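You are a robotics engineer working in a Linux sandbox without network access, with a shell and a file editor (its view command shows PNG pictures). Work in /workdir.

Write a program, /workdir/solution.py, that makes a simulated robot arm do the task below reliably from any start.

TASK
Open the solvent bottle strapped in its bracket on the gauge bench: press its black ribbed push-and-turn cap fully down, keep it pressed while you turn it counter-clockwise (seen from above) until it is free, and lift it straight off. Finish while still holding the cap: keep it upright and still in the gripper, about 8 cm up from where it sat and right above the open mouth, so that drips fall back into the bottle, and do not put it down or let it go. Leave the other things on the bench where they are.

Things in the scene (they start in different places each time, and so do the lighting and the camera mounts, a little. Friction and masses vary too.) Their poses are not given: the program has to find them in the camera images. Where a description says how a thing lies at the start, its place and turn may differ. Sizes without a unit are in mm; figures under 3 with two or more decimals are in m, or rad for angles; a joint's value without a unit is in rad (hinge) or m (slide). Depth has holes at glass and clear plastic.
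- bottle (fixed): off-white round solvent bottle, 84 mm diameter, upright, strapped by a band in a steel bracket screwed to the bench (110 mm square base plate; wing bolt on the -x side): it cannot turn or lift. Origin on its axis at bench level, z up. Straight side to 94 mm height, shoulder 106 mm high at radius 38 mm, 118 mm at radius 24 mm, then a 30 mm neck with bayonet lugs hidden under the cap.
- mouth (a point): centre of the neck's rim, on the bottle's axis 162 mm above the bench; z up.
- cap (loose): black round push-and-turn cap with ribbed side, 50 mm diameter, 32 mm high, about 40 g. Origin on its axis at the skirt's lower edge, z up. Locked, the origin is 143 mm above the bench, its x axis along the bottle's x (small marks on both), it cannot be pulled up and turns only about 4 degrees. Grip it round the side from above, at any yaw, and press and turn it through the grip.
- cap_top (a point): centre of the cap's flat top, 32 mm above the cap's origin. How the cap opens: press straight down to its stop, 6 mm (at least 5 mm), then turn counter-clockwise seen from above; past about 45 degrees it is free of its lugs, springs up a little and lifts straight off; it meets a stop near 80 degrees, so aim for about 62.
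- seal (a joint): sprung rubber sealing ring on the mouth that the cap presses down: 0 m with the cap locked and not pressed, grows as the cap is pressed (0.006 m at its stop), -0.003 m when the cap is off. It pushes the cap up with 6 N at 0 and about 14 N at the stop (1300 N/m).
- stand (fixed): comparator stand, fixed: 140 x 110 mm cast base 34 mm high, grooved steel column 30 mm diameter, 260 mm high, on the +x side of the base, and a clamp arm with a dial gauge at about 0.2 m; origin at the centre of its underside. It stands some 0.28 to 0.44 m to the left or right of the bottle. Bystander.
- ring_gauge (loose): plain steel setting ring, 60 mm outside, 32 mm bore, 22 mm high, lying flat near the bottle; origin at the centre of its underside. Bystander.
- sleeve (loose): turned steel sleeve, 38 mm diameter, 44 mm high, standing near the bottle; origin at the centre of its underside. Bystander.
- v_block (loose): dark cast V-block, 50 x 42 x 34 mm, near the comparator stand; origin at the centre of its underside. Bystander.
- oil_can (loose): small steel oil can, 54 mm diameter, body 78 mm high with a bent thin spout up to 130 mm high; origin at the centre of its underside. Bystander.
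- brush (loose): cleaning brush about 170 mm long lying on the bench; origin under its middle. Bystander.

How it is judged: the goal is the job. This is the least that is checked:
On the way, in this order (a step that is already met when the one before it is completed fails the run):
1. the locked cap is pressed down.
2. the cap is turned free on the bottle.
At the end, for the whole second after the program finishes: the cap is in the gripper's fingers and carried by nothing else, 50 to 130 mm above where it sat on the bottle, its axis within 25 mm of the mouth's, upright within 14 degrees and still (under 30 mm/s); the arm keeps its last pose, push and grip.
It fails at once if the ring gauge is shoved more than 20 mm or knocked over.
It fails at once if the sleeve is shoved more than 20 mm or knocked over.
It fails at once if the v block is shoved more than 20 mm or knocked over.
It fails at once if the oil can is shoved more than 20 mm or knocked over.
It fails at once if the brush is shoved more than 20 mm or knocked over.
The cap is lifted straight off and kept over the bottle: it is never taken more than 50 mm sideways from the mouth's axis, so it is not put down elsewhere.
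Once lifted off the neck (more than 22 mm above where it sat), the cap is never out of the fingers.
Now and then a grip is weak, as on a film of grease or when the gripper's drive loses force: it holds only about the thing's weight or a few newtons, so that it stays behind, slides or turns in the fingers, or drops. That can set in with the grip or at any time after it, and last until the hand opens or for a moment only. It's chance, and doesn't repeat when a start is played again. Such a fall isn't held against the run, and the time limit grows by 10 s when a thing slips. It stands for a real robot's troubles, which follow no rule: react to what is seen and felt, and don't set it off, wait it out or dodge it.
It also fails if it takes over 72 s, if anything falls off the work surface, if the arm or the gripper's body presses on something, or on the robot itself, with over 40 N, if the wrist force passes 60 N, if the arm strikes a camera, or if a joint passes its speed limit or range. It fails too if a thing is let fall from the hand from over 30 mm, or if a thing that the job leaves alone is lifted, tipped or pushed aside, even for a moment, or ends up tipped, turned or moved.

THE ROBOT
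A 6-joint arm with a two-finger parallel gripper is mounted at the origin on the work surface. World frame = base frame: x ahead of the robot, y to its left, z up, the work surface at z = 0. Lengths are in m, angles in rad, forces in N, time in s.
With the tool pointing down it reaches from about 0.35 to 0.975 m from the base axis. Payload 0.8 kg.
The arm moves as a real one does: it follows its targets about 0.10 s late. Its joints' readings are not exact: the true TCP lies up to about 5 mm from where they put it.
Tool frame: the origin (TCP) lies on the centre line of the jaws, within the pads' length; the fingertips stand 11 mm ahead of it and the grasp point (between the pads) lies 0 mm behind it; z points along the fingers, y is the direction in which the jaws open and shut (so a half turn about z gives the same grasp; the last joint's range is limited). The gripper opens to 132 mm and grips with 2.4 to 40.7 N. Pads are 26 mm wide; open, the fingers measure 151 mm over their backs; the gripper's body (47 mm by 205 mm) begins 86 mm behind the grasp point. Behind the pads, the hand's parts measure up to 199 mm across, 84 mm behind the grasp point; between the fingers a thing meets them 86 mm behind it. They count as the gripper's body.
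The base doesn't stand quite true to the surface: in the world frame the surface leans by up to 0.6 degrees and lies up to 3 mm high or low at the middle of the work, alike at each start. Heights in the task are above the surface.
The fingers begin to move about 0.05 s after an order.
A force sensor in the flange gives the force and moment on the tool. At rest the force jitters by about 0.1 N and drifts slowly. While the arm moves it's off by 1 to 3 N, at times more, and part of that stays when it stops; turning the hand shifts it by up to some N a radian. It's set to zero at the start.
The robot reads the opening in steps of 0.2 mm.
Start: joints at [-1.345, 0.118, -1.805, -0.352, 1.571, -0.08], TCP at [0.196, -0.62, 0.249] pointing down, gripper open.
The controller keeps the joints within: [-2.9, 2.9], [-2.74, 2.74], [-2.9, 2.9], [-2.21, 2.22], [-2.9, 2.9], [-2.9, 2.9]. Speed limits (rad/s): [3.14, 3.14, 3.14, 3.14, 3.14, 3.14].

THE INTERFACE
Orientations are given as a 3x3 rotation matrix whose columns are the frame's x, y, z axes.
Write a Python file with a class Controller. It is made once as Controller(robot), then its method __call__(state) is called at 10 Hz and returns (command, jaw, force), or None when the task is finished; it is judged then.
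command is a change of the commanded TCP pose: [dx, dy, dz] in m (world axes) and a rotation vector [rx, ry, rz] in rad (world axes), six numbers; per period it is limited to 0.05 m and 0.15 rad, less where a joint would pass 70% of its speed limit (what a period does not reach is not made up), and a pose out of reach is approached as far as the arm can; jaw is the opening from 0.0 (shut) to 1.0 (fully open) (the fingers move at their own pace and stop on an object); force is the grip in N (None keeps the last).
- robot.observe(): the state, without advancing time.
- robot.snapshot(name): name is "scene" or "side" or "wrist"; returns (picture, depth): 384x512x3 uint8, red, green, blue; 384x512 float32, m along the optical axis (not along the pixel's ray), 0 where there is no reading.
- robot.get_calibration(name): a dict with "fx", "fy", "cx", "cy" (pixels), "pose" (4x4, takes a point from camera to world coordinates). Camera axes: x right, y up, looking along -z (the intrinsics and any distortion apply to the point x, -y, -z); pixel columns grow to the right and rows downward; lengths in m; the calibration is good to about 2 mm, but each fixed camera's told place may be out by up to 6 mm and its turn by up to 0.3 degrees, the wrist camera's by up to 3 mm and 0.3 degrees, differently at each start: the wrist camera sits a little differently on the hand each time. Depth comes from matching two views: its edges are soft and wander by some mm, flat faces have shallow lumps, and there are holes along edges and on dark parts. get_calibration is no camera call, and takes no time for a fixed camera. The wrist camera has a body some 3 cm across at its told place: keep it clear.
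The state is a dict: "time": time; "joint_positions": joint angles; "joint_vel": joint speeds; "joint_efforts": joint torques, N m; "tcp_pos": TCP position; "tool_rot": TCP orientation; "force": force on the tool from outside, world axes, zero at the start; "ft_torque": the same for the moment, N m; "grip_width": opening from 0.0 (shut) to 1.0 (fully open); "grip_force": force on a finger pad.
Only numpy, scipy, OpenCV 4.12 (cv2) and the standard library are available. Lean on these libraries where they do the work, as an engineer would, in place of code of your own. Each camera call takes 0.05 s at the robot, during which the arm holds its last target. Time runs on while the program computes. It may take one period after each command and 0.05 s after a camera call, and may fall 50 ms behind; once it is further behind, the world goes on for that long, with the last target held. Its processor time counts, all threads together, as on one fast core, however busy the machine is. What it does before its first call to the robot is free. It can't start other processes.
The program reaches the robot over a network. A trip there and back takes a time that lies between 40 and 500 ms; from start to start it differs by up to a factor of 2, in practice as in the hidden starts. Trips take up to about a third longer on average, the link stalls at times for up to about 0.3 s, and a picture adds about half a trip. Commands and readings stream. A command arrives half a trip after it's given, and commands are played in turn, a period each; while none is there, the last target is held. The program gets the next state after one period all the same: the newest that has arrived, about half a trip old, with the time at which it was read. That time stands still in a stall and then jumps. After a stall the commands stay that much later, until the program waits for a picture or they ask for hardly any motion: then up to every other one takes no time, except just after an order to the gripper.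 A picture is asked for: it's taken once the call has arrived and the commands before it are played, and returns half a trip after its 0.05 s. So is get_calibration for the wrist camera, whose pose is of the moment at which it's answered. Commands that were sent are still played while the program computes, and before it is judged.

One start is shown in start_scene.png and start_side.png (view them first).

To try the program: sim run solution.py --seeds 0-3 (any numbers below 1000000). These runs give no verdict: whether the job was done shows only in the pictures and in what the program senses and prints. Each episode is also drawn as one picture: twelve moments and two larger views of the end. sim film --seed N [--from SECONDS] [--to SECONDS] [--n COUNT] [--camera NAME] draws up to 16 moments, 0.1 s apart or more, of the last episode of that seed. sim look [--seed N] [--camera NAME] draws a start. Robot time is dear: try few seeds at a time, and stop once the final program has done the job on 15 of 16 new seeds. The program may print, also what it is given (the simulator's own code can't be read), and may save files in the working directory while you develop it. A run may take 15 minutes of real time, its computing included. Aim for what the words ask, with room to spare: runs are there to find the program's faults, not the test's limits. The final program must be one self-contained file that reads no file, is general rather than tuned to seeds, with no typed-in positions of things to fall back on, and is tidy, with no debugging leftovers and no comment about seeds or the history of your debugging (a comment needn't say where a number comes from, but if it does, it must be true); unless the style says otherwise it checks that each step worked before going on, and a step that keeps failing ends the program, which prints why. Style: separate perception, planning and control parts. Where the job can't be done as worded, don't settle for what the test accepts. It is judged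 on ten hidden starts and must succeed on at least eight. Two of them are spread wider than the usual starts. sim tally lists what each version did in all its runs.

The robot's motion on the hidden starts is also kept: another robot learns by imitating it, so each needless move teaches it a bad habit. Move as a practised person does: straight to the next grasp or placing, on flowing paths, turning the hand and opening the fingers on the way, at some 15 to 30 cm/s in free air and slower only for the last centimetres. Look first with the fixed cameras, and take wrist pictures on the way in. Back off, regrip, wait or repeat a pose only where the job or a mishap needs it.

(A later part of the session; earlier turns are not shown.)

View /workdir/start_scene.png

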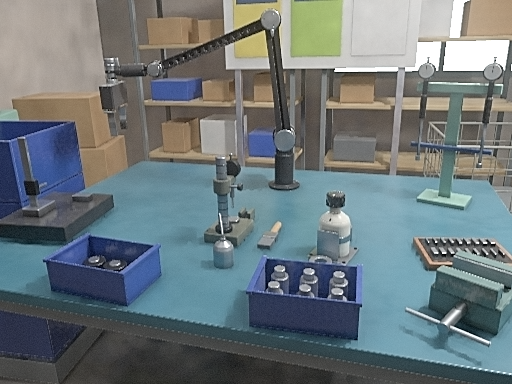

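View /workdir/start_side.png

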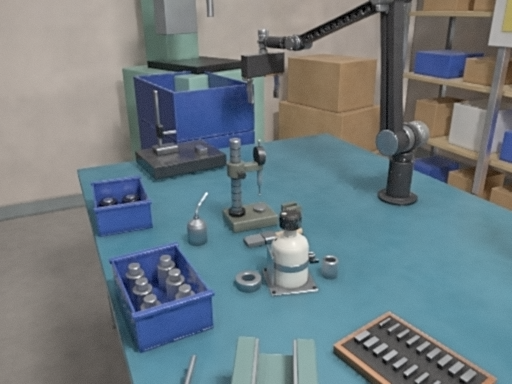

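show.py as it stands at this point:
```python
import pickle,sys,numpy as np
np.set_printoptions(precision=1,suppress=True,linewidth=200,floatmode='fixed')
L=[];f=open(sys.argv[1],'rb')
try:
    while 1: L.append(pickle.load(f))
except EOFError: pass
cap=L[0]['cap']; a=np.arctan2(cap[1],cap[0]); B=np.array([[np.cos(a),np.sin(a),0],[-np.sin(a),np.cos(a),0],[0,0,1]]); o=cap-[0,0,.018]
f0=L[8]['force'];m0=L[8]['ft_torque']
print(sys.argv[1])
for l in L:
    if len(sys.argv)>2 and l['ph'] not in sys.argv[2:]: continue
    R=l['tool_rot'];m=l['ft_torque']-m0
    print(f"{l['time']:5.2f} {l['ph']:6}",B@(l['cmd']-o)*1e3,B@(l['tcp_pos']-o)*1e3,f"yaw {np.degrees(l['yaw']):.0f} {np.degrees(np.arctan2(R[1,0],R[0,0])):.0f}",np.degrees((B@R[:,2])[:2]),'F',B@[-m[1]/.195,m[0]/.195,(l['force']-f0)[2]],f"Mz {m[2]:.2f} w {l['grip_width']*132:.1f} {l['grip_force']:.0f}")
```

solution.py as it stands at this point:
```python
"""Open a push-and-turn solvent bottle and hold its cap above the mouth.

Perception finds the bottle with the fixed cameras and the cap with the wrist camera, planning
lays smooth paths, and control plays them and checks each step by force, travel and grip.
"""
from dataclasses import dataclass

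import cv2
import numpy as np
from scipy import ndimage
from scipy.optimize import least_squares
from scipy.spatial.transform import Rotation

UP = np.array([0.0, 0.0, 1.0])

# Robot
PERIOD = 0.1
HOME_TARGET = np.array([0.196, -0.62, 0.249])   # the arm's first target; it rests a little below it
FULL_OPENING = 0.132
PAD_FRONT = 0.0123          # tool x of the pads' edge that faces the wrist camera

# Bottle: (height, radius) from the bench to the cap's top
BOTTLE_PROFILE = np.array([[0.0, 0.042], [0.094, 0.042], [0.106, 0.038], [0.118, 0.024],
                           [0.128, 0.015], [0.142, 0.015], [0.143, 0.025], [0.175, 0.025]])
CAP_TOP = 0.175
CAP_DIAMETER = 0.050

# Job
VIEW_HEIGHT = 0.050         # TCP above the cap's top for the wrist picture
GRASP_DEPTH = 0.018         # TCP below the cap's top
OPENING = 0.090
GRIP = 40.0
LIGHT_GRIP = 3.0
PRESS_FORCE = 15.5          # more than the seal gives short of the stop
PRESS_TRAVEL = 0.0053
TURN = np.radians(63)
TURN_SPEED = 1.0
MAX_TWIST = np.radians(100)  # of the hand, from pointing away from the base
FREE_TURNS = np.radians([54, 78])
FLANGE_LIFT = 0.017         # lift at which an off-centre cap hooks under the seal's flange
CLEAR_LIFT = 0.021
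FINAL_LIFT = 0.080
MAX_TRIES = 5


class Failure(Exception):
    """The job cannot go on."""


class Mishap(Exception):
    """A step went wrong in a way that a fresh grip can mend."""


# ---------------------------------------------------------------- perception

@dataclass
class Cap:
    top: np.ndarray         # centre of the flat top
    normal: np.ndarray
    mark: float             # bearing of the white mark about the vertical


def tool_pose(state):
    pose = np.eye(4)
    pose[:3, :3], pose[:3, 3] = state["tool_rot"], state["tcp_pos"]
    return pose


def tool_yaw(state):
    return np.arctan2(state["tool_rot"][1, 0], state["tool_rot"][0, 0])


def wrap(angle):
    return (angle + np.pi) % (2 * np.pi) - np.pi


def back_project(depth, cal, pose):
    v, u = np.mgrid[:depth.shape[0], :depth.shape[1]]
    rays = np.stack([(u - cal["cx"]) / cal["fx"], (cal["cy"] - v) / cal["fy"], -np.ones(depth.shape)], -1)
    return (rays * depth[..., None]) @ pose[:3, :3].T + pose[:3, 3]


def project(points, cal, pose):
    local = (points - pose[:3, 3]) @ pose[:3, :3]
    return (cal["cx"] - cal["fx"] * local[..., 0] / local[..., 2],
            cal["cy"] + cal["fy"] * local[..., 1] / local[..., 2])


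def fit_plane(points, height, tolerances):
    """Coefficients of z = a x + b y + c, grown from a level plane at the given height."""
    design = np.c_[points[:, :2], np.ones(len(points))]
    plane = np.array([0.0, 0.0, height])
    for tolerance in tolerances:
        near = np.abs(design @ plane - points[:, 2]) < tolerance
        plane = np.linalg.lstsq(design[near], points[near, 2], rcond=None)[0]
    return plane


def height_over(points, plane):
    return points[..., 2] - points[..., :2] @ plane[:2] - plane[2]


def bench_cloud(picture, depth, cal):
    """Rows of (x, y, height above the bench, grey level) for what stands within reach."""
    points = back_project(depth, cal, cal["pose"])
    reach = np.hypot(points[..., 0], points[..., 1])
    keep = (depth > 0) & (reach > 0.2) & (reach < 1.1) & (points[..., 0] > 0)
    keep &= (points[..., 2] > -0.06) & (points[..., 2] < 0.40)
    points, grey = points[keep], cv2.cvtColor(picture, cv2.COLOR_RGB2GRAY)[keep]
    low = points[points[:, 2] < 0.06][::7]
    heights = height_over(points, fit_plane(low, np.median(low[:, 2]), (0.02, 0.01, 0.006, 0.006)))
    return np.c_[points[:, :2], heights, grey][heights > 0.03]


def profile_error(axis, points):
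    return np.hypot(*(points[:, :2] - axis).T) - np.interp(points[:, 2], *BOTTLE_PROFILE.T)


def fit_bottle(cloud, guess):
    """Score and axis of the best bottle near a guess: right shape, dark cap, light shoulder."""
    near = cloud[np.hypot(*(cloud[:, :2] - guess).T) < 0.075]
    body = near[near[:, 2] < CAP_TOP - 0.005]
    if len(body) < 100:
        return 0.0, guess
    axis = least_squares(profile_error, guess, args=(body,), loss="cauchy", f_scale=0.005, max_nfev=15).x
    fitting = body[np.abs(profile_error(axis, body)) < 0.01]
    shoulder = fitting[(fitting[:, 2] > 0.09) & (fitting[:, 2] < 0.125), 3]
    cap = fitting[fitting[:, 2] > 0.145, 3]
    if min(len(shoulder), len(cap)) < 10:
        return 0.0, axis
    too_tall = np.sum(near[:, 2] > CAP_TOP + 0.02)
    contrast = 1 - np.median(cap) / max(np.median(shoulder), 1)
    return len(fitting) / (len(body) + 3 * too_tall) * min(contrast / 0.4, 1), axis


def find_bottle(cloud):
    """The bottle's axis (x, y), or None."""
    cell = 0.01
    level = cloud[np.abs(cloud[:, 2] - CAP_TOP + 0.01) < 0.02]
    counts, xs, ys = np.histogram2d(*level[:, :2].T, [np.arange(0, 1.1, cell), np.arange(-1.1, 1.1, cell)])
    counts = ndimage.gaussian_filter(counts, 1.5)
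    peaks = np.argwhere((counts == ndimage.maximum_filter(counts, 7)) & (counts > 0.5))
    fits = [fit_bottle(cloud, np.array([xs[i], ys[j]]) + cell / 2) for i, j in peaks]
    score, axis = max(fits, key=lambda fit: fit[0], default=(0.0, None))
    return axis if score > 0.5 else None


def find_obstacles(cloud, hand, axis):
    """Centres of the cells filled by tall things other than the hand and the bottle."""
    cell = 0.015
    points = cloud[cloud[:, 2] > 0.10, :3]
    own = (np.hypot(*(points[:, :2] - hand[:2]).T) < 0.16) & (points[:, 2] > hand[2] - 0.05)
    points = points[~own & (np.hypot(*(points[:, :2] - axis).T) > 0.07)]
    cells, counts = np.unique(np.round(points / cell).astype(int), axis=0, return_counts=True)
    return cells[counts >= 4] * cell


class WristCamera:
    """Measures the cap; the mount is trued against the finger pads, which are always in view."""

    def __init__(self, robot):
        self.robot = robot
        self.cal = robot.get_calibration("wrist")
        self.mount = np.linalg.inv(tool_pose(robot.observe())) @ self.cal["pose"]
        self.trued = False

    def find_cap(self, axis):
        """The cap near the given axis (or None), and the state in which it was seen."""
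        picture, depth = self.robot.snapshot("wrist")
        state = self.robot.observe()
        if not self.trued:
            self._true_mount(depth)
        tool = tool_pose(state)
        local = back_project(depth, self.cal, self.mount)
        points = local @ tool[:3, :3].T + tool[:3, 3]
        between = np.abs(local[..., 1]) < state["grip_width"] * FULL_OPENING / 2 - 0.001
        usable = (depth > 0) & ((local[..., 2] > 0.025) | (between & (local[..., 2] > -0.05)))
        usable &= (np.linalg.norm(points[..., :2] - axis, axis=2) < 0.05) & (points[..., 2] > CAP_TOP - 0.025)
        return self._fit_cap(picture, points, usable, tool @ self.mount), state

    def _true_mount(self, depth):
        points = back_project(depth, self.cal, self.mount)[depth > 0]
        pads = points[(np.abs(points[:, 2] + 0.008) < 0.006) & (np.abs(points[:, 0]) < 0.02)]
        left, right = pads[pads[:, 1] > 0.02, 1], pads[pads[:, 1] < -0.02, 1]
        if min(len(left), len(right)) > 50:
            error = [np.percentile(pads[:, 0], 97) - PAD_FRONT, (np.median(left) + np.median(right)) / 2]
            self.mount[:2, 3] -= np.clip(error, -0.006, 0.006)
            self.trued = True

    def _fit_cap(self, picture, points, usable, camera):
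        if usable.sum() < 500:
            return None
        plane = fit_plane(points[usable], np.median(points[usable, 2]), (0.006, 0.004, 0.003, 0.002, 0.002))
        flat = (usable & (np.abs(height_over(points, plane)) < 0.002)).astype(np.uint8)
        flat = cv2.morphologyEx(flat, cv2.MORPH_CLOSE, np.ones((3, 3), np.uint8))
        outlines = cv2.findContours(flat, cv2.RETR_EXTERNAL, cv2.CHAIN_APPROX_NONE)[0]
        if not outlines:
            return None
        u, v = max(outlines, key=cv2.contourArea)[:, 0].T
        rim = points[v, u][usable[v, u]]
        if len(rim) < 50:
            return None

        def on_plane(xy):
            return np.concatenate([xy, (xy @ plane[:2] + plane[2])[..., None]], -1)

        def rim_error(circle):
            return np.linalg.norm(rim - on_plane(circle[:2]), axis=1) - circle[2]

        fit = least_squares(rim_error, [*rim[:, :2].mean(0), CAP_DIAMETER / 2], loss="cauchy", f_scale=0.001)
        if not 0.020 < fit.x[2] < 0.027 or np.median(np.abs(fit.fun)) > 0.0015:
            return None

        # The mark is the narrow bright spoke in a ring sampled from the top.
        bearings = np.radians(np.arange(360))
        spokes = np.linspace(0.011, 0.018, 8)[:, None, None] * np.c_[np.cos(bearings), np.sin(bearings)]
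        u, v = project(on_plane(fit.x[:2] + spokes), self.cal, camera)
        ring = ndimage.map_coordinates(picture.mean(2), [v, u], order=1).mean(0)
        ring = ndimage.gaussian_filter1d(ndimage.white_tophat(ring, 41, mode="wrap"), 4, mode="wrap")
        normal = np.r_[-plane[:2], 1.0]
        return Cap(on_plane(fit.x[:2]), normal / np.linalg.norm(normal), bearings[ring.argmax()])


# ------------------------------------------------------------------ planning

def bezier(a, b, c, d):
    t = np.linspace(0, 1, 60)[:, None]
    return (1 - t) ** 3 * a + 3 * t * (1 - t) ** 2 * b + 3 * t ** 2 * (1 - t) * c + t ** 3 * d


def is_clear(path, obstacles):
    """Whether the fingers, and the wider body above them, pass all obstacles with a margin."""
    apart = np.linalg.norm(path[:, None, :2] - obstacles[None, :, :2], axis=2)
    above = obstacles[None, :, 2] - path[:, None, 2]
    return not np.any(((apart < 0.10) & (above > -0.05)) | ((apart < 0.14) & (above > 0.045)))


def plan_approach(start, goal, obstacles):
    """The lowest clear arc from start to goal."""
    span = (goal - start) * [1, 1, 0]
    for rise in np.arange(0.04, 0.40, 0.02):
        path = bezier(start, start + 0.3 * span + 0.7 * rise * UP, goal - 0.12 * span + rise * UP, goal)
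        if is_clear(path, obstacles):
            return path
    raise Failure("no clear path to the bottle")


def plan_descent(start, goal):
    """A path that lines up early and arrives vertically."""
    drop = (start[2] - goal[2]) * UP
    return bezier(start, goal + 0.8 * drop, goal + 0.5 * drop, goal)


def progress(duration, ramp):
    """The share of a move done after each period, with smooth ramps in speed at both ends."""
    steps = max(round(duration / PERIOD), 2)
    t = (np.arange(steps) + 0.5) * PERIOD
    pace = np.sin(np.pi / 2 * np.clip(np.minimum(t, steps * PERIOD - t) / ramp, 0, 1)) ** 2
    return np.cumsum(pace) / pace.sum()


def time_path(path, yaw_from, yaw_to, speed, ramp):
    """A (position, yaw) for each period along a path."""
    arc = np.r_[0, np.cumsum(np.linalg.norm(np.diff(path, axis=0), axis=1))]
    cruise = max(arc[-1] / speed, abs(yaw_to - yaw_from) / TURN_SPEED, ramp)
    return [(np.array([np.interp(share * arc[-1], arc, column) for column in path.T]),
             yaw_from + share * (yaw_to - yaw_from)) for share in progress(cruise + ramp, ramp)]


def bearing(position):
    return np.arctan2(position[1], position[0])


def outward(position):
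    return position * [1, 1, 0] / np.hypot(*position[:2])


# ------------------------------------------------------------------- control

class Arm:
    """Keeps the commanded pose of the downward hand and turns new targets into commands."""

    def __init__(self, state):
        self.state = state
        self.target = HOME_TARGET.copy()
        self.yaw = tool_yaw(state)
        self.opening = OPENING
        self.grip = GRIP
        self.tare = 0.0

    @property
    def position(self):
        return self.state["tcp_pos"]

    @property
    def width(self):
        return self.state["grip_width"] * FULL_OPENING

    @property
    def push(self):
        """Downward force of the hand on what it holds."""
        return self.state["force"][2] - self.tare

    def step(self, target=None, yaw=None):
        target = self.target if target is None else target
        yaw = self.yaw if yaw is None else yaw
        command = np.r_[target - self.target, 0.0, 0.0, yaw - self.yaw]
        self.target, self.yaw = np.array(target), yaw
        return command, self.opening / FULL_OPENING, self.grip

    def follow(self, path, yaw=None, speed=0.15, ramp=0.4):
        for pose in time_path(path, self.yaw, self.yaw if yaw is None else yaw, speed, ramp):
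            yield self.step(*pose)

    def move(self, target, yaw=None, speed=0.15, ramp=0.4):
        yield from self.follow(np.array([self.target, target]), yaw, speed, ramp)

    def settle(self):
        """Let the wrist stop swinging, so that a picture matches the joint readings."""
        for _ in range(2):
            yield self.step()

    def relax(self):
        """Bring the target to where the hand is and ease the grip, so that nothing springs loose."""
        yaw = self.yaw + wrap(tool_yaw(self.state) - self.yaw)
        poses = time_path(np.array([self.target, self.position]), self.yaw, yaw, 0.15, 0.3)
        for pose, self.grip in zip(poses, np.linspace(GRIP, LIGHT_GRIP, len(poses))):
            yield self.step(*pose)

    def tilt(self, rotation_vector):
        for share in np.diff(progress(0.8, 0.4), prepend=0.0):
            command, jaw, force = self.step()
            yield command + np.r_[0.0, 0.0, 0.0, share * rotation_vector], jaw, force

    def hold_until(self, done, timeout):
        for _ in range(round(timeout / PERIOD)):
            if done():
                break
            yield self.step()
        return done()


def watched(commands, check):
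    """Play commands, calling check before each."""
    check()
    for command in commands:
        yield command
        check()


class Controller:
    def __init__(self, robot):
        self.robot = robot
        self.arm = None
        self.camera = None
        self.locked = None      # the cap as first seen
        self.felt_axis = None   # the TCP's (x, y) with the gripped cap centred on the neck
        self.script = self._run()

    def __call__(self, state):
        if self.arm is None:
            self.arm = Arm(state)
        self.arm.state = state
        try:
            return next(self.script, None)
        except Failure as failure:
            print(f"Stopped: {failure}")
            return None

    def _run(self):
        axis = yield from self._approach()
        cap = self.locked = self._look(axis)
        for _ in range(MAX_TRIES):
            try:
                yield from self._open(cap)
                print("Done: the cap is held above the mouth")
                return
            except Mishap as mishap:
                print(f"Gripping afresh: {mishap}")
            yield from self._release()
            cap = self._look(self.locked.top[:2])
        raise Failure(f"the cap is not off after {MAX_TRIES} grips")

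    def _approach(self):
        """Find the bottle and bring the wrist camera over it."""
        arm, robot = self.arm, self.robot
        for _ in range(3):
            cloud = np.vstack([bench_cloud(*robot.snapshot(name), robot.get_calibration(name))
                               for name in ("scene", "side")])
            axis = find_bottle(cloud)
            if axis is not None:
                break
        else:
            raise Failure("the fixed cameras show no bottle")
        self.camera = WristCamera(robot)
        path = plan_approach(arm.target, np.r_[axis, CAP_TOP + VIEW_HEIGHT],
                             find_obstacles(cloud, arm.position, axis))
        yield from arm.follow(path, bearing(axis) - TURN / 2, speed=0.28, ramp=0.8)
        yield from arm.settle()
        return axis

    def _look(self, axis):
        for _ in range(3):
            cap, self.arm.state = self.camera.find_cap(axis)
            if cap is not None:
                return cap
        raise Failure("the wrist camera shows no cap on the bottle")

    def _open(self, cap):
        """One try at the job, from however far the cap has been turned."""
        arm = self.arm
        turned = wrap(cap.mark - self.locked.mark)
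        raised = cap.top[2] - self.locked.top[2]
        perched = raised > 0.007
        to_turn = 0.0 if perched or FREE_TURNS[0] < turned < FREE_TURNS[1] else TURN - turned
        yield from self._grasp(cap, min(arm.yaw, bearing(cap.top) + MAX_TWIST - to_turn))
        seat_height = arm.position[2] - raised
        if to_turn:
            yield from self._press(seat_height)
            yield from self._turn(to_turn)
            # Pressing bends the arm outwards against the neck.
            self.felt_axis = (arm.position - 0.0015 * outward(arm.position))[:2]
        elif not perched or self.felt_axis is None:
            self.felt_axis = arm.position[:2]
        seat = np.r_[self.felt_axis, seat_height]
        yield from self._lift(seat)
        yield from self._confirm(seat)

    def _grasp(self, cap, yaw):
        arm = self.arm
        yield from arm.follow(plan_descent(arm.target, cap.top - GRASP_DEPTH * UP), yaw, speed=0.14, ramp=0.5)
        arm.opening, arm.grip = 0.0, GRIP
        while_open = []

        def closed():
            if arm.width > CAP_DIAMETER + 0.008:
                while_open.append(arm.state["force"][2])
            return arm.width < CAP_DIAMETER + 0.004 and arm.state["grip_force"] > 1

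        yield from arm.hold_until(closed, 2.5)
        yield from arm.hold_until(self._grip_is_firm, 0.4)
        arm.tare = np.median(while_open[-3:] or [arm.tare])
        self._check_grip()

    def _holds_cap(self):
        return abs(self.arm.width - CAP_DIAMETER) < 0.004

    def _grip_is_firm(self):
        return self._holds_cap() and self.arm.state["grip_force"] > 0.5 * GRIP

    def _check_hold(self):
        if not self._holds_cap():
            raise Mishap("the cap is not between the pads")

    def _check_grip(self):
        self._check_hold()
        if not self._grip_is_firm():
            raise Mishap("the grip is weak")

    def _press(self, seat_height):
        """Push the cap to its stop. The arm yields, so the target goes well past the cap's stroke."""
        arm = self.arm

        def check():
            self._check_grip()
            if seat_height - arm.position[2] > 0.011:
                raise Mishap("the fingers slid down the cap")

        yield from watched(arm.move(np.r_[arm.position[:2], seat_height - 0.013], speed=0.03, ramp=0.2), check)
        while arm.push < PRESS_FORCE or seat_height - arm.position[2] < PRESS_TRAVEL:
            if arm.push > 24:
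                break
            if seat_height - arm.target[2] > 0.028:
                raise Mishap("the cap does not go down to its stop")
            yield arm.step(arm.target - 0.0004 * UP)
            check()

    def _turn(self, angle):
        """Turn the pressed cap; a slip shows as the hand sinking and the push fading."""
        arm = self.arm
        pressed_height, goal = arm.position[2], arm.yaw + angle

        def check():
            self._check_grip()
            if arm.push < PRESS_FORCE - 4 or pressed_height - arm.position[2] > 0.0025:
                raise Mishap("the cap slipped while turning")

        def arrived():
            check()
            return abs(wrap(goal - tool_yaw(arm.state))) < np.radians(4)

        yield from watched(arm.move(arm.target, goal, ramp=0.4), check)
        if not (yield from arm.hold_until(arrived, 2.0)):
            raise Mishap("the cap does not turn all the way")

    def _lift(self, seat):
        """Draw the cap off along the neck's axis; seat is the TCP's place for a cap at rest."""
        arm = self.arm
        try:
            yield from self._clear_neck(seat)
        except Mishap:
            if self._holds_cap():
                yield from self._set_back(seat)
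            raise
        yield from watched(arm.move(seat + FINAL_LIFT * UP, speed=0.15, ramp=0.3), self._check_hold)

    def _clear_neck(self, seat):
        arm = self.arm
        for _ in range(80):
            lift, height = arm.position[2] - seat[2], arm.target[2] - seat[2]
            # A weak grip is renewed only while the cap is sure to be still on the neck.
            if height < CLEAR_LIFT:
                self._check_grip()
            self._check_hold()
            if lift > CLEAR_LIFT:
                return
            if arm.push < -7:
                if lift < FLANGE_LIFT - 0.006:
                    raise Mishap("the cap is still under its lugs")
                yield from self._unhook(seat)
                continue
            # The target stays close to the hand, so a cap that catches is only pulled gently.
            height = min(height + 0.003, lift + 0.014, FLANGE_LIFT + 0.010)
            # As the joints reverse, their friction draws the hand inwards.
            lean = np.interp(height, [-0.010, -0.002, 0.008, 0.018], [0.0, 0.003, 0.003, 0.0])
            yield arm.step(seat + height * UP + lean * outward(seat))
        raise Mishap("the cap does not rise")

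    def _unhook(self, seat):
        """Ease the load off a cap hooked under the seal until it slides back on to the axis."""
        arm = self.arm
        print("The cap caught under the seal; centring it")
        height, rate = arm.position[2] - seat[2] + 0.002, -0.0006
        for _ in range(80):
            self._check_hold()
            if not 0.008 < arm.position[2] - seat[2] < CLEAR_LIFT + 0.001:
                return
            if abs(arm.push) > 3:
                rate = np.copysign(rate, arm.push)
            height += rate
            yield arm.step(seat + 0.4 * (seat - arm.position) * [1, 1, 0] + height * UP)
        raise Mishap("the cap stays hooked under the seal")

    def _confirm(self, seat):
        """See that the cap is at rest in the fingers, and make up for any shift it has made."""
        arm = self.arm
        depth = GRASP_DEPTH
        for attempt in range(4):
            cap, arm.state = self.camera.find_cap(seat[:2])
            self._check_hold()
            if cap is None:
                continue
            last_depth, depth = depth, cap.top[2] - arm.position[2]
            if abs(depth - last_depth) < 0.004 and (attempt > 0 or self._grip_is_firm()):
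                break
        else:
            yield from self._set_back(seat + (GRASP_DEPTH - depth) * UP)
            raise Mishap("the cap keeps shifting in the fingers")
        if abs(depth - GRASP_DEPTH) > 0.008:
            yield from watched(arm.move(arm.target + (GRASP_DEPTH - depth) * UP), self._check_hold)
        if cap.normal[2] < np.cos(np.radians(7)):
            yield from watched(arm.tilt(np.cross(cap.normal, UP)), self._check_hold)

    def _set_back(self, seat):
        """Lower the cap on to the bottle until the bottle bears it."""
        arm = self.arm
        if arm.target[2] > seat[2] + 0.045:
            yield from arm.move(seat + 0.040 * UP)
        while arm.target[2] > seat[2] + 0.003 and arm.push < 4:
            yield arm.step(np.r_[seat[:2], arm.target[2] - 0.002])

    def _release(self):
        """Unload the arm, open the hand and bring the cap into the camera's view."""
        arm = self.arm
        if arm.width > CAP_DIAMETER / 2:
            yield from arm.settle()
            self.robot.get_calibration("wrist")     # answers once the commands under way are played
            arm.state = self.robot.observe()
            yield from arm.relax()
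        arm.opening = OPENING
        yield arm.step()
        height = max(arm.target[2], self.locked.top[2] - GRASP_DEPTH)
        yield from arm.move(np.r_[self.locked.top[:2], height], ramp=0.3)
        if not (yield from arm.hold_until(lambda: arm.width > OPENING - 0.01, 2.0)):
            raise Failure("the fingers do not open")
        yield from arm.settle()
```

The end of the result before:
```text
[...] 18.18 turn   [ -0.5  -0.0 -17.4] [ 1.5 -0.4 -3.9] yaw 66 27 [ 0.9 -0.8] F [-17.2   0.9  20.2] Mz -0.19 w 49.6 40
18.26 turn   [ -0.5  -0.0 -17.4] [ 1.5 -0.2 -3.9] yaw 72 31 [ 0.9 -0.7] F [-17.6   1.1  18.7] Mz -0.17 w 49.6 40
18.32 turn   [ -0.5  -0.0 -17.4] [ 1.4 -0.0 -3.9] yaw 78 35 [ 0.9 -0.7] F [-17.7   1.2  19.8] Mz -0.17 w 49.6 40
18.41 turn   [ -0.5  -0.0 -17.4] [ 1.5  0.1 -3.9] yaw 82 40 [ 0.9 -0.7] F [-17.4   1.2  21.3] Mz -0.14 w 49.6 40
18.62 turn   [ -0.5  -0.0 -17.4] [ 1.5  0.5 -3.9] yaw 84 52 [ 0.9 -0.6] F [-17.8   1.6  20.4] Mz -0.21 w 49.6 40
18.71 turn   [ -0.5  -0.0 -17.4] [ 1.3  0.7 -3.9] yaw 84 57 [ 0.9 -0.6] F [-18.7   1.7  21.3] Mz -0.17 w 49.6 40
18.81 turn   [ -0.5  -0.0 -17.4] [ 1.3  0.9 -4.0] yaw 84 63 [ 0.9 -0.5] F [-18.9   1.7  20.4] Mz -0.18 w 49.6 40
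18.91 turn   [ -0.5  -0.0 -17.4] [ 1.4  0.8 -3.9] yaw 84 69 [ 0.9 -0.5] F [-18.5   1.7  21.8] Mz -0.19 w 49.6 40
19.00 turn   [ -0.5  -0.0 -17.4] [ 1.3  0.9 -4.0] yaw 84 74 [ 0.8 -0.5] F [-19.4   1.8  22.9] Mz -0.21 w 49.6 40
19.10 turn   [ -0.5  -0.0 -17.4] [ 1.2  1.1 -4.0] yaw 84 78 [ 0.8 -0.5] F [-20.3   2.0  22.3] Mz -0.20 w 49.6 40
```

```bash
cd /workdir; python3 - <<'E'
s=open('solution.py').read()
def rep(a,b):
    global s
    assert s.count(a)==1,a
    s=s.replace(a,b)
rep("""    cruise = max(arc[-1] / speed, abs(yaw_to - yaw_from) / TURN_SPEED, ramp)
""","""    cruise = max(arc[-1] / speed, abs(yaw_to - yaw_from) / TURN_SPEED, PERIOD)
    if cruise < ramp:
        cruise = ramp = np.sqrt(cruise * ramp)
""")
rep("""        poses = time_path(np.array([self.target, self.position]), self.yaw, yaw, 0.15, 0.3)
        for pose, self.grip in zip(poses, np.linspace(GRIP, LIGHT_GRIP, len(poses))):
            yield self.step(*pose)
""","""        start, end = np.r_[self.target, self.yaw, GRIP], np.r_[self.position, yaw, LIGHT_GRIP]
        for share in progress(0.7, 0.2):
            *target, yaw, self.grip = start + share * (end - start)
            yield self.step(np.array(target), yaw)
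""")
rep("FINAL_LIFT =","REVERSAL_DRIFT = 0.003      # joint friction draws the hand inwards as it starts up, outwards as it starts down\nFINAL_LIFT =")
a=s.index("    def _lift(self"); b=s.index("    def _confirm")
s=s[:a]+'''    def _lift(self, seat):
        """Draw the cap off along the neck's axis; seat is the TCP's place for a cap at rest."""
        arm = self.arm
        try:
            for _ in range(MAX_TRIES):
                if (yield from self._clear_neck(seat)):
                    break
                yield from self._unhook(seat)
            else:
                raise Failure("the cap keeps catching under the seal")
        except Mishap:
            if self._holds_cap():
                yield from self._set_back(seat)
            raise
        yield from watched(arm.move(seat + FINAL_LIFT * UP, speed=0.15, ramp=0.3), self._check_hold)

    def _clear_neck(self, seat):
        """Raise the cap past the seal's flange; False if it hooks under it."""
        arm = self.arm
        start = max(arm.position[2] - seat[2], 0.0)
        for _ in range(50):
            lift, height = arm.position[2] - seat[2], arm.target[2] - seat[2]
            # A weak grip is renewed only while the cap is sure to be still on the neck.
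            if height < CLEAR_LIFT:
                self._check_grip()
            self._check_hold()
            if arm.push < -7:
                if lift < FLANGE_LIFT - 0.006:
                    raise Mishap("the cap is still under its lugs")
                return False
            if lift > CLEAR_LIFT and arm.push > -4:
                return True
            # The target stays close to the hand, so a cap that catches is only pulled gently.
            height = min(height + 0.003, lift + 0.014, FLANGE_LIFT + 0.010)
            lean = REVERSAL_DRIFT * np.interp(height - start, [-0.010, -0.002, 0.008, 0.018], [0, 1, 1, 0])
            yield arm.step(seat + height * UP + lean * outward(seat))
        return False

    def _unhook(self, seat):
        """Take the load off a hooked cap and let it down on to the neck, aiming away from the catch."""
        arm = self.arm
        print("The cap caught under the seal; centring it")
        seat[:2] += np.clip(0.2 * (seat - arm.position)[:2], -0.001, 0.001)
        lean = -REVERSAL_DRIFT * outward(seat)
        yield from arm.move(seat + FLANGE_LIFT * UP)
        yield from arm.move(seat + 0.004 * UP + lean, speed=0.015, ramp=0.2)
        yield from arm.hold_until(lambda: arm.position[2] - seat[2] < 0.008 or arm.push > 5, 1.2)

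'''+s[b:]
open('solution.py','w').write(s)
E
mk(){ (echo "MODE,WHEN,DUR=$2"; cat solution.py devtail.py inject.py) > $1; }
mk i1.py "'hook',('x',0),(0,.004)"; mk i2.py "'hook',('x',0),(-.004,0)"
rm data/L*; sim run i1.py --seeds 3; sim run i2.py --seeds 2; for f in data/L*; do python3 show.py $f unhook clear_neck| cut -c1-110| awk 'NR%2 && NR>16'; done
```

```text
seed 3: ran (19.05 s, 0.05 s of it while the program computed)
  peaks (forces smoothed over 0.04 s; joint_speed as a share of its limit): {'wrist_N': 28.22, 'joint_speed': 0.36}
  printed:
    5.5 cap (array([ 463. , -126.5,  178.1]), array([ 4.2, -0.3, 47.5]), np.float64(1.3), 10)
    The cap caught under the seal; centring it
    17.5 cap (array([ 461.6, -128.8,  259. ]), array([  0.3,  -0. , -17.7]), np.float64(1.0), 72)
    Done: the cap is held above the mouth
seed 3 drawn, picture: /workdir/pics/film_25_3.png
1 run
seed 2: ran (22.22 s, 0.05 s of it while the program computed)
  peaks (forces smoothed over 0.04 s; joint_speed as a share of its limit): {'wrist_N': 29.15, 'joint_speed': 0.33}
  printed:
    5.8 cap (array([532. , 184.9, 178.4]), array([-0. ,  5.6, 47.1]), np.float64(0.5), 341)
    Gripping afresh: the grip is weak
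    10.3 cap (array([531.2, 184.9, 178.6]), array([  1. ,  -0.7, -19.8]), np.float64(0.3), 341)
    The cap caught under the seal; centring it
    20.8 cap (array([531.9, 186.4, 259. ]), array([  0. ,  -0.2, -16.8]), np.float64(0.3), 44)
    Done: the cap is held above the mouth
seed 2 drawn, picture: /workdir/pics/film_26_2.png
1 run
11.88 clear_neck [-0.9  1.8 17.7] [-0.7 -1.5  3.7] yaw 16 16 [-0.4 -0.2] F [ 0.8 -2.5 -0.6] Mz 0.01 w 49.6 40
12.12 clear_neck [-1.1  1.8 21.2] [-1.0 -1.5  7.2] yaw 16 17 [-0.4 -0.5] F [ 1.9 -3.9 -2.3] Mz 0.02 w 49.6 40
12.32 clear_neck [-1.1  1.8 27.0] [-1.3 -1.4 13.0] yaw 16 17 [-0.2 -0.7] F [ 1.2 -4.5 -2.7] Mz 0.01 w 49.6 40
12.51 clear_neck [-1.1  1.8 27.5] [-1.3  3.6 17.0] yaw 16 17 [-0.0  0.1] F [ 1.3 -2.9 -2.5] Mz 0.01 w 49.6 40
12.68 clear_neck [-1.1  1.8 27.5] [-2.2  3.4 17.3] yaw 16 17 [-0.2  0.1] F [ 3.2 -2.9 -5.6] Mz 0.03 w 49.6 40
12.88 unhook [-0.9 -0.6 22.5] [-4.0  2.9 17.9] yaw 16 17 [-0.6  0.0] F [ 13.3  -4.2 -17.2] Mz 0.15 w 49.6 40
13.06 unhook [-0.7 -3.1 17.5] [-4.8  2.5 18.3] yaw 16 17 [-0.8 -0.0] F [ 18.1  -4.7 -22.3] Mz 0.20 w 49.6 40
13.24 unhook [-1.0 -3.1 16.1] [-4.8  2.4 18.3] yaw 16 17 [-0.9 -0.0] F [ 18.3  -4.7 -22.3] Mz 0.19 w 49.6 40
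13.47 unhook [-1.7 -3.1 13.2] [-4.8  2.4 18.3] yaw 16 17 [-0.9  0.0] F [ 17.7  -4.6 -22.0] Mz 0.20 w 49.6 40
13.66 unhook [-2.4 -3.1 10.3] [-4.3  2.5 17.9] yaw 16 17 [-0.7  0.5] F [  2.6  -1.9 -11.2] Mz 0.03 w 49.6 40
13.86 unhook [-3.0 -3.1  7.4] [-3.3  2.8 17.6] yaw 16 16 [-0.4  0.7] F [-4.0 -0.0 -8.0] Mz -0.04 w 49.6 40
14.07 unhook [-3.6 -3.1  4.7] [-0.8  3.0 17.5] yaw 16 17 [0.2 0.7] F [-4.9  0.5 -4.3] Mz -0.03 w 49.6 40
14.30 unhook [-3.7 -3.1  4.5] [ 1.7  2.3 17.0] yaw 16 17 [0.8 0.6] F [-0.6  0.6 -3.2] Mz -0.02 w 49.6 40
14.47 unhook [-3.7 -3.1  4.5] [ 2.0 -4.0 16.1] yaw 16 17 [ 0.9 -0.3] F [-1.0  0.2  1.7] Mz -0.00 w 49.6 40
14.69 clear_neck [ 1.0 -3.1 10.5] [ 3.5 -3.8 16.0] yaw 16 17 [1.4 0.1] F [-3.1  0.8  7.7] Mz 0.02 w 49.6 40
14.85 clear_neck [ 2.3 -3.1 16.5] [ 4.1 -3.8 16.1] yaw 16 17 [1.6 0.1] F [-3.3  0.6  9.1] Mz 0.01 w 49.6 40
14.93 clear_neck [ 2.3 -3.1 22.5] [ 4.2 -3.8 16.1] yaw 16 17 [1.6 0.1] F [-3.5  0.7  9.1] Mz 0.02 w 49.6 40
15.28 clear_neck [ 1.2 -3.1 27.5] [ 5.0 -3.7 16.0] yaw 16 17 [1.5 0.1] F [-3.7  0.7 10.4] Mz 0.02 w 49.6 40
15.41 clear_neck [ 1.2 -3.1 27.5] [ 4.9 -3.8 16.0] yaw 16 17 [1.2 0.1] F [0.7 0.2 5.6] Mz -0.01 w 49.6 40
15.64 clear_neck [ 1.2 -3.1 27.5] [ 2.9 -3.9 15.8] yaw 16 16 [0.3 0.1] F [0.5 0.1 4.0] Mz -0.01 w 49.6 40
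15.91 clear_neck [ 1.2 -3.1 27.5] [-1.5 -4.0 18.7] yaw 16 16 [-0.7 -0.0] F [-0.0 -0.0 -1.9] Mz -0.02 w 49.6 40
16.19 clear_neck [-4.4  0.6 27.7] [-2.8 -0.9 14.0] yaw 51 52 [0.1 0.3] F [ 6.8 -0.7 -1.5] Mz 0.02 w 49.6 40
16.43 clear_neck [-4.4  0.6 28.0] [-5.9 -2.6 16.9] yaw 51 51 [-0.3 -0.1] F [ 0.7 -0.2  1.5] Mz 0.03 w 49.6 40
16.62 unhook [-4.0  0.6 27.3] [-7.3 -1.0 17.9] yaw 51 51 [-0.6  0.3] F [ 10.6  -1.1 -10.5] Mz -0.04 w 49.6 40
16.76 unhook [ 0.4  0.9 18.8] [-7.4 -0.9 18.4] yaw 51 51 [-0.7  0.3] F [ 16.5  -1.7 -16.1] Mz -0.07 w 49.6 40
17.02 unhook [ 0.7  0.9 17.8] [-7.4 -0.9 18.5] yaw 51 51 [-0.8  0.3] F [ 17.6  -1.8 -17.1] Mz -0.09 w 49.6 40
17.19 unhook [ 0.1  0.9 15.1] [-7.4 -0.9 18.4] yaw 51 51 [-0.7  0.3] F [ 15.6  -1.6 -15.8] Mz -0.07 w 49.6 40
17.42 unhook [-0.6  0.9 12.2] [-4.0 -1.4 17.6] yaw 51 51 [-0.5 -0.3] F [-0.7 -0.2 -1.5] Mz 0.02 w 49.6 40
17.61 unhook [-1.2  0.9  9.4] [ 0.8  0.8 20.0] yaw 51 51 [0.3 0.1] F [ 0.1 -0.0  1.4] Mz 0.01 w 49.6 40
17.74 unhook [-1.9  0.9  6.5] [ 1.2  1.0 18.7] yaw 51 51 [ 0.2 -0.1] F [-0.0 -0.2 -0.5] Mz 0.02 w 49.6 40
17.96 unhook [-2.2  0.9  5.0] [ 2.9  1.3 17.7] yaw 51 51 [ 0.5 -0.0] F [ 0.0 -0.1 -0.3] Mz 0.00 w 49.6 40
18.23 clear_neck [1.4 0.9 8.0] [ 3.6  1.1 16.5] yaw 51 51 [ 0.9 -0.2] F [-2.9 -0.1  8.9] Mz -0.02 w 49.6 40
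18.36 clear_neck [ 3.6  0.9 14.0] [ 4.3  1.1 16.4] yaw 51 51 [ 1.2 -0.3] F [-3.7 -0.4 10.9] Mz 0.00 w 49.6 40
18.62 clear_neck [ 3.8  0.9 20.0] [ 4.9  1.1 16.4] yaw 51 51 [ 1.4 -0.3] F [-3.9 -0.3 11.4] Mz -0.01 w 49.6 40
18.77 clear_neck [ 3.3  0.9 26.0] [ 5.5  1.1 16.2] yaw 51 51 [ 1.2 -0.3] F [-4.2 -0.4 12.2] Mz 0.02 w 49.6 40
18.97 clear_neck [ 2.7  0.9 28.0] [ 5.1  1.2 16.5] yaw 51 51 [ 0.6 -0.1] F [ 0.8 -0.4  5.0] Mz 0.01 w 49.6 40
19.19 clear_neck [ 2.7  0.9 28.0] [ 1.9  1.6 16.3] yaw 51 51 [-0.4 -0.0] F [ 0.3 -0.4  2.9] Mz 0.03 w 49.6 40
19.38 clear_neck [ 2.7  0.9 28.0] [-1.4  1.7 18.2] yaw 51 51 [-0.9  0.2] F [ 0.4 -0.0 -2.7] Mz 0.01 w 49.6 40
```

```bash
cd /workdir; python3 - <<'E'
s=open('solution.py').read()
a=s.index("        arm.opening, arm.grip = 0.0, GRIP"); b=s.index("    def _holds_cap")
s=s[:a]+'''        yield from self._close()
        if self._holds_cap() and not self._grip_is_firm():
            print("Closing again: the grip is weak")
            yield from self._spread()
            yield from self._close()
        self._check_grip()

    def _close(self):
        """Close on the cap, zeroing the vertical force just before the pads touch."""
        arm = self.arm
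        arm.opening, arm.grip = 0.0, GRIP

        def closed():
            if arm.width > CAP_DIAMETER + 0.008:
                arm.tare = arm.state["force"][2]
            return arm.width < CAP_DIAMETER + 0.004 and arm.state["grip_force"] > 1

        yield from arm.hold_until(closed, 2.5)
        yield from arm.hold_until(self._grip_is_firm, 0.4)

    def _spread(self):
        arm = self.arm
        arm.opening = OPENING
        if not (yield from arm.hold_until(lambda: arm.width > CAP_DIAMETER + 0.02, 2.5)):
            raise Failure("the fingers do not open")

'''+s[b:]
a=s.index("        if not (yield from arm.hold_until(lambda: arm.width > OPENING - 0.01")
s=s[:a]+"        yield from arm.settle()\n"
open('solution.py','w').write(s)
E
mk(){ (echo "MODE,WHEN,DUR=$2"; cat solution.py devtail.py inject.py) > $1; }
mk i1.py "'drop',('lift',7),9"; mk i2.py "'weak',('clear_neck',2),999"
rm data/L*; sim run i1.py --seeds 7-9; sim run i2.py --seeds 10
```

```text
seed 7: ran (14.87 s, 0.06 s of it while the program computed)
  peaks (forces smoothed over 0.04 s; joint_speed as a share of its limit): {'wrist_N': 29.29, 'joint_speed': 0.33}
  printed:
    4.3 cap (array([ 498.8, -271.9,  178.4]), array([ 5.1, -0.2, 47.4]), np.float64(0.3), 352)
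    inject 11.2167
    11.9 cap (array([ 500.1, -271.2,  183.8]), array([ 0.5,  0.8, 58.6]), np.float64(0.8), 54)
    12.4 cap (array([ 499.9, -271.3,  181.8]), array([ 0.6,  1.1, 60.2]), np.float64(0.1), 52)
    Done: the cap is held above the mouth
seed 8: ran (18.15 s, 0.06 s of it while the program computed)
  peaks (forces smoothed over 0.04 s; joint_speed as a share of its limit): {'wrist_N': 30.68, 'joint_speed': 0.33}
  printed:
    6.4 cap (array([525.2, 270.6, 178.9]), array([ 0.4, -3.1, 46.4]), np.float64(0.3), 14)
    inject 13.8417
    14.5 cap (array([523.7, 271.3, 250.8]), array([-0.4, -0.2, -8.5]), np.float64(0.4), 81)
    15.1 cap (array([524.6, 269.8, 181.8]), array([-1.3,  1.2, 60.7]), np.float64(0.4), 72)
    15.6 cap (array([524.6, 269.8, 181.6]), array([-1.6,  1. , 61.3]), np.float64(0.3), 72)
    Done: the cap is held above the mouth
seed 9: ran (15.65 s, 0.05 s of it while the program computed)
  peaks (forces smoothed over 0.04 s; joint_speed as a share of its limit): {'wrist_N': 24.91, 'joint_speed': 0.32}
  printed:
    4.8 cap (array([483.1, -37.7, 177.5]), array([ 0.5,  2.3, 47.9]), np.float64(0.3), 19)
    inject 11.675
    12.3 cap (array([482.5, -36.7, 249.6]), array([-0.5, -0.3, -7.8]), np.float64(0.4), 84)
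    12.7 cap (array([483.6, -36.9, 180.8]), array([ 0.2,  0.4, 60.9]), np.float64(0.5), 77)
    13.2 cap (array([483.6, -36.6, 180.7]), array([ 0.5,  0.2, 60.7]), np.float64(0.3), 77)
    Done: the cap is held above the mouth
seed 7 drawn, picture: /workdir/pics/film_29_7.png
seed 8 drawn, picture: /workdir/pics/film_29_8.png
seed 9 drawn, picture: /workdir/pics/film_29_9.png
3 run
seed 10: ran (18.44 s, 0.05 s of it while the program computed)
  peaks (forces smoothed over 0.04 s; joint_speed as a share of its limit): {'wrist_N': 27.17, 'joint_speed': 0.33}
  printed:
    5.8 cap (array([510.4,  95.6, 176. ]), array([ 5. ,  5.4, 49.5]), np.float64(0.7), 344)
    inject 10.3167
    Gripping afresh: the grip is weak
    13.2 cap (array([508.9,  94.4, 178.9]), array([ -2. ,   0.9, -20.8]), np.float64(0.3), 42)
    17.0 cap (array([507.7,  94.7, 256.3]), array([  0.1,  -0.2, -18. ]), np.float64(0.3), 41)
    Done: the cap is held above the mouth
seed 10 drawn, picture: /workdir/pics/film_30_10.png
1 run
```

```bash
cd /workdir; python3 - <<'E'
s=open('solution.py').read()
def rep(a,b):
    global s
    assert s.count(a)==1,a
    s=s.replace(a,b)
rep("""            if cap is None:
                continue
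            last_depth, depth = depth, cap.top[2] - arm.position[2]
""","""            if cap is None:
                continue
            last_depth, depth = depth, cap.top[2] - arm.position[2]
            if depth < -FINGERTIPS:
                raise Mishap("the cap has dropped out of the fingers")
""")
rep("""        else:
            yield from self._set_back(seat + (GRASP""","""        else:
            if cap is None and self._grip_is_firm():
                print("The wrist camera cannot measure the cap; going by the firm grip")
                return
            yield from self._set_back(seat + (GRASP""")
rep("PAD_FRONT =","FINGERTIPS = 0.011          # ahead of the TCP\nPAD_FRONT =")
rep("""height], ramp=0.3)
        yield from arm.settle()""","""height], ramp=0.3)
        yield from self._spread()
        yield from arm.settle()""")
rep("np.ones((3, 3), np.uint8)","np.ones((5, 5), np.uint8)")
open('solution.py','w').write(s)
E
mk(){ (echo "MODE,WHEN,DUR=$2"; cat solution.py devtail.py inject.py) > $1; }
mk i1.py "'drop',('lift',7),9"; sim run i1.py --seeds 9; cat solution.py | sed -n '255,$p'
```

```text
seed 9: ran (30.22 s, 0.06 s of it while the program computed)
  peaks (forces smoothed over 0.04 s; joint_speed as a share of its limit): {'wrist_N': 46.3, 'joint_speed': 0.35}
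  printed:
    4.8 cap (array([483.7, -38. , 177.6]), array([ 1.1,  2.2, 47.8]), np.float64(0.5), 19)
    Gripping afresh: the grip is weak
    9.1 cap (array([484.3, -37.7, 179.4]), array([  1.6,  -1.3, -21. ]), np.float64(0.6), 18)
    inject 16.9083
    17.5 cap (array([482.8, -37. , 246.8]), array([-0.8, -0.3, -6. ]), np.float64(0.4), 83)
    18.0 cap (array([478.8, -38.1, 182.3]), array([-5.3, -1.7, 59.2]), np.float64(9.6), 83)
    Gripping afresh: the cap has dropped out of the fingers
    20.4 cap (array([478.5, -38.5, 182.2]), array([-4.6, -1.5, 59.2]), np.float64(9.8), 83)
    Gripping afresh: the grip is weak
    25.1 cap (array([481.4, -37.6, 180.6]), array([ -1.8,  -0.7, -13.4]), np.float64(0.1), 77)
    28.8 cap (array([480.8, -36.9, 257.9]), array([ -0.7,  -0.1, -16.3]), np.float64(0.2), 78)
    Done: the cap is held above the mouth
seed 9 drawn, picture: /workdir/pics/film_31_9.png
1 run

def progress(duration, ramp):
    """The share of a move done after each period, with smooth ramps in speed at both ends."""
    steps = max(round(duration / PERIOD), 2)
    t = (np.arange(steps) + 0.5) * PERIOD
    pace = np.sin(np.pi / 2 * np.clip(np.minimum(t, steps * PERIOD - t) / ramp, 0, 1)) ** 2
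    return np.cumsum(pace) / pace.sum()


def time_path(path, yaw_from, yaw_to, speed, ramp):
    """A (position, yaw) for each period along a path."""
    arc = np.r_[0, np.cumsum(np.linalg.norm(np.diff(path, axis=0), axis=1))]
    cruise = max(arc[-1] / speed, abs(yaw_to - yaw_from) / TURN_SPEED, PERIOD)
    if cruise < ramp:
        cruise = ramp = np.sqrt(cruise * ramp)
    return [(np.array([np.interp(share * arc[-1], arc, column) for column in path.T]),
             yaw_from + share * (yaw_to - yaw_from)) for share in progress(cruise + ramp, ramp)]


def bearing(position):
    return np.arctan2(position[1], position[0])


def outward(position):
    return position * [1, 1, 0] / np.hypot(*position[:2])


# ------------------------------------------------------------------- control

class Arm:
    """Keeps the commanded pose of the downward hand and turns new targets into commands."""

    def __init__(self, state):
        self.state = state
        self.target = HOME_TARGET.copy()
        self.yaw = tool_yaw(state)
        self.opening = OPENING
        self.grip = GRIP
        self.tare = 0.0

    @property
    def position(self):
        return self.state["tcp_pos"]

    @property
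    def width(self):
        return self.state["grip_width"] * FULL_OPENING

    @property
    def push(self):
        """Downward force of the hand on what it holds."""
        return self.state["force"][2] - self.tare

    def step(self, target=None, yaw=None):
        target = self.target if target is None else target
        yaw = self.yaw if yaw is None else yaw
        command = np.r_[target - self.target, 0.0, 0.0, yaw - self.yaw]
        self.target, self.yaw = np.array(target), yaw
        return command, self.opening / FULL_OPENING, self.grip

    def follow(self, path, yaw=None, speed=0.15, ramp=0.4):
        for pose in time_path(path, self.yaw, self.yaw if yaw is None else yaw, speed, ramp):
            yield self.step(*pose)

    def move(self, target, yaw=None, speed=0.15, ramp=0.4):
        yield from self.follow(np.array([self.target, target]), yaw, speed, ramp)

    def settle(self):
        """Let the wrist stop swinging, so that a picture matches the joint readings."""
        for _ in range(2):
            yield self.step()

    def relax(self):
        """Bring the target to where the hand is and ease the grip, so that nothing springs loose."""
        yaw = self.yaw + wrap(tool_yaw(self.state) - self.yaw)
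        start, end = np.r_[self.target, self.yaw, GRIP], np.r_[self.position, yaw, LIGHT_GRIP]
        for share in progress(0.7, 0.2):
            *target, yaw, self.grip = start + share * (end - start)
            yield self.step(np.array(target), yaw)

    def tilt(self, rotation_vector):
        for share in np.diff(progress(0.8, 0.4), prepend=0.0):
            command, jaw, force = self.step()
            yield command + np.r_[0.0, 0.0, 0.0, share * rotation_vector], jaw, force

    def hold_until(self, done, timeout):
        for _ in range(round(timeout / PERIOD)):
            if done():
                break
            yield self.step()
        return done()


def watched(commands, check):
    """Play commands, calling check before each."""
    check()
    for command in commands:
        yield command
        check()


class Controller:
    def __init__(self, robot):
        self.robot = robot
        self.arm = None
        self.camera = None
        self.locked = None      # the cap as first seen
        self.felt_axis = None   # the TCP's (x, y) with the gripped cap centred on the neck
        self.script = self._run()

    def __call__(self, state):
        if self.arm is None:
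            self.arm = Arm(state)
        self.arm.state = state
        try:
            return next(self.script, None)
        except Failure as failure:
            print(f"Stopped: {failure}")
            return None

    def _run(self):
        axis = yield from self._approach()
        cap = self.locked = self._look(axis)
        for _ in range(MAX_TRIES):
            try:
                yield from self._open(cap)
                print("Done: the cap is held above the mouth")
                return
            except Mishap as mishap:
                print(f"Gripping afresh: {mishap}")
            yield from self._release()
            cap = self._look(self.locked.top[:2])
        raise Failure(f"the cap is not off after {MAX_TRIES} grips")

    def _approach(self):
        """Find the bottle and bring the wrist camera over it."""
        arm, robot = self.arm, self.robot
        for _ in range(3):
            cloud = np.vstack([bench_cloud(*robot.snapshot(name), robot.get_calibration(name))
                               for name in ("scene", "side")])
            axis = find_bottle(cloud)
            if axis is not None:
                break
        else:
            raise Failure("the fixed cameras show no bottle")
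        self.camera = WristCamera(robot)
        path = plan_approach(arm.target, np.r_[axis, CAP_TOP + VIEW_HEIGHT],
                             find_obstacles(cloud, arm.position, axis))
        yield from arm.follow(path, bearing(axis) - TURN / 2, speed=0.28, ramp=0.8)
        yield from arm.settle()
        return axis

    def _look(self, axis):
        for _ in range(3):
            cap, self.arm.state = self.camera.find_cap(axis)
            if cap is not None:
                return cap
        raise Failure("the wrist camera shows no cap on the bottle")

    def _open(self, cap):
        """One try at the job, from however far the cap has been turned."""
        arm = self.arm
        turned = wrap(cap.mark - self.locked.mark)
        raised = cap.top[2] - self.locked.top[2]
        perched = raised > 0.007
        to_turn = 0.0 if perched or FREE_TURNS[0] < turned < FREE_TURNS[1] else TURN - turned
        yield from self._grasp(cap, min(arm.yaw, bearing(cap.top) + MAX_TWIST - to_turn))
        seat_height = arm.position[2] - raised
        if to_turn:
            yield from self._press(seat_height)
            yield from self._turn(to_turn)
            # Pressing bends the arm outwards against the neck.
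            self.felt_axis = (arm.position - 0.0015 * outward(arm.position))[:2]
        elif not perched or self.felt_axis is None:
            self.felt_axis = arm.position[:2]
        seat = np.r_[self.felt_axis, seat_height]
        yield from self._lift(seat)
        yield from self._confirm(seat)

    def _grasp(self, cap, yaw):
        arm = self.arm
        yield from arm.follow(plan_descent(arm.target, cap.top - GRASP_DEPTH * UP), yaw, speed=0.14, ramp=0.5)
        yield from self._close()
        if self._holds_cap() and not self._grip_is_firm():
            print("Closing again: the grip is weak")
            yield from self._spread()
            yield from self._close()
        self._check_grip()

    def _close(self):
        """Close on the cap, zeroing the vertical force just before the pads touch."""
        arm = self.arm
        arm.opening, arm.grip = 0.0, GRIP

        def closed():
            if arm.width > CAP_DIAMETER + 0.008:
                arm.tare = arm.state["force"][2]
            return arm.width < CAP_DIAMETER + 0.004 and arm.state["grip_force"] > 1

        yield from arm.hold_until(closed, 2.5)
        yield from arm.hold_until(self._grip_is_firm, 0.4)

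    def _spread(self):
        arm = self.arm
        arm.opening = OPENING
        if not (yield from arm.hold_until(lambda: arm.width > CAP_DIAMETER + 0.02, 2.5)):
            raise Failure("the fingers do not open")

    def _holds_cap(self):
        return abs(self.arm.width - CAP_DIAMETER) < 0.004

    def _grip_is_firm(self):
        return self._holds_cap() and self.arm.state["grip_force"] > 0.5 * GRIP

    def _check_hold(self):
        if not self._holds_cap():
            raise Mishap("the cap is not between the pads")

    def _check_grip(self):
        self._check_hold()
        if not self._grip_is_firm():
            raise Mishap("the grip is weak")

    def _press(self, seat_height):
        """Push the cap to its stop. The arm yields, so the target goes well past the cap's stroke."""
        arm = self.arm

        def check():
            self._check_grip()
            if seat_height - arm.position[2] > 0.011:
                raise Mishap("the fingers slid down the cap")

        yield from watched(arm.move(np.r_[arm.position[:2], seat_height - 0.013], speed=0.03, ramp=0.2), check)
        while arm.push < PRESS_FORCE or seat_height - arm.position[2] < PRESS_TRAVEL:
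            if arm.push > 24:
                break
            if seat_height - arm.target[2] > 0.028:
                raise Mishap("the cap does not go down to its stop")
            yield arm.step(arm.target - 0.0004 * UP)
            check()

    def _turn(self, angle):
        """Turn the pressed cap; a slip shows as the hand sinking and the push fading."""
        arm = self.arm
        pressed_height, goal = arm.position[2], arm.yaw + angle

        def check():
            self._check_grip()
            if arm.push < PRESS_FORCE - 4 or pressed_height - arm.position[2] > 0.0025:
                raise Mishap("the cap slipped while turning")

        def arrived():
            check()
            return abs(wrap(goal - tool_yaw(arm.state))) < np.radians(4)

        yield from watched(arm.move(arm.target, goal, ramp=0.4), check)
        if not (yield from arm.hold_until(arrived, 2.0)):
            raise Mishap("the cap does not turn all the way")

    def _lift(self, seat):
        """Draw the cap off along the neck's axis; seat is the TCP's place for a cap at rest."""
        arm = self.arm
        try:
            for _ in range(MAX_TRIES):
                if (yield from self._clear_neck(seat)):
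                    break
                yield from self._unhook(seat)
            else:
                raise Failure("the cap keeps catching under the seal")
        except Mishap:
            if self._holds_cap():
                yield from self._set_back(seat)
            raise
        yield from watched(arm.move(seat + FINAL_LIFT * UP, speed=0.15, ramp=0.3), self._check_hold)

    def _clear_neck(self, seat):
        """Raise the cap past the seal's flange; False if it hooks under it."""
        arm = self.arm
        start = max(arm.position[2] - seat[2], 0.0)
        for _ in range(50):
            lift, height = arm.position[2] - seat[2], arm.target[2] - seat[2]
            # A weak grip is renewed only while the cap is sure to be still on the neck.
            if height < CLEAR_LIFT:
                self._check_grip()
            self._check_hold()
            if arm.push < -7:
                if lift < FLANGE_LIFT - 0.006:
                    raise Mishap("the cap is still under its lugs")
                return False
            if lift > CLEAR_LIFT and arm.push > -4:
                return True
            # The target stays close to the hand, so a cap that catches is only pulled gently.
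            height = min(height + 0.003, lift + 0.014, FLANGE_LIFT + 0.010)
            lean = REVERSAL_DRIFT * np.interp(height - start, [-0.010, -0.002, 0.008, 0.018], [0, 1, 1, 0])
            yield arm.step(seat + height * UP + lean * outward(seat))
        return False

    def _unhook(self, seat):
        """Take the load off a hooked cap and let it down on to the neck, aiming away from the catch."""
        arm = self.arm
        print("The cap caught under the seal; centring it")
        seat[:2] += np.clip(0.2 * (seat - arm.position)[:2], -0.001, 0.001)
        lean = -REVERSAL_DRIFT * outward(seat)
        yield from arm.move(seat + FLANGE_LIFT * UP)
        yield from arm.move(seat + 0.004 * UP + lean, speed=0.015, ramp=0.2)
        yield from arm.hold_until(lambda: arm.position[2] - seat[2] < 0.008 or arm.push > 5, 1.2)

    def _confirm(self, seat):
        """See that the cap is at rest in the fingers, and make up for any shift it has made."""
        arm = self.arm
        depth = GRASP_DEPTH
        for attempt in range(4):
            cap, arm.state = self.camera.find_cap(seat[:2])
            self._check_hold()
            if cap is None:
                continue
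            last_depth, depth = depth, cap.top[2] - arm.position[2]
            if depth < -FINGERTIPS:
                raise Mishap("the cap has dropped out of the fingers")
            if abs(depth - last_depth) < 0.004 and (attempt > 0 or self._grip_is_firm()):
                break
        else:
            if cap is None and self._grip_is_firm():
                print("The wrist camera cannot measure the cap; going by the firm grip")
                return
            yield from self._set_back(seat + (GRASP_DEPTH - depth) * UP)
            raise Mishap("the cap keeps shifting in the fingers")
        if abs(depth - GRASP_DEPTH) > 0.008:
            yield from watched(arm.move(arm.target + (GRASP_DEPTH - depth) * UP), self._check_hold)
        if cap.normal[2] < np.cos(np.radians(7)):
            yield from watched(arm.tilt(np.cross(cap.normal, UP)), self._check_hold)

    def _set_back(self, seat):
        """Lower the cap on to the bottle until the bottle bears it."""
        arm = self.arm
        if arm.target[2] > seat[2] + 0.045:
            yield from arm.move(seat + 0.040 * UP)
        while arm.target[2] > seat[2] + 0.003 and arm.push < 4:
            yield arm.step(np.r_[seat[:2], arm.target[2] - 0.002])

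    def _release(self):
        """Unload the arm, open the hand and bring the cap into the camera's view."""
        arm = self.arm
        if arm.width > CAP_DIAMETER / 2:
            yield from arm.settle()
            self.robot.get_calibration("wrist")     # answers once the commands under way are played
            arm.state = self.robot.observe()
            yield from arm.relax()
        arm.opening = OPENING
        yield arm.step()
        height = max(arm.target[2], self.locked.top[2] - GRASP_DEPTH)
        yield from arm.move(np.r_[self.locked.top[:2], height], ramp=0.3)
        yield from self._spread()
        yield from arm.settle()
```

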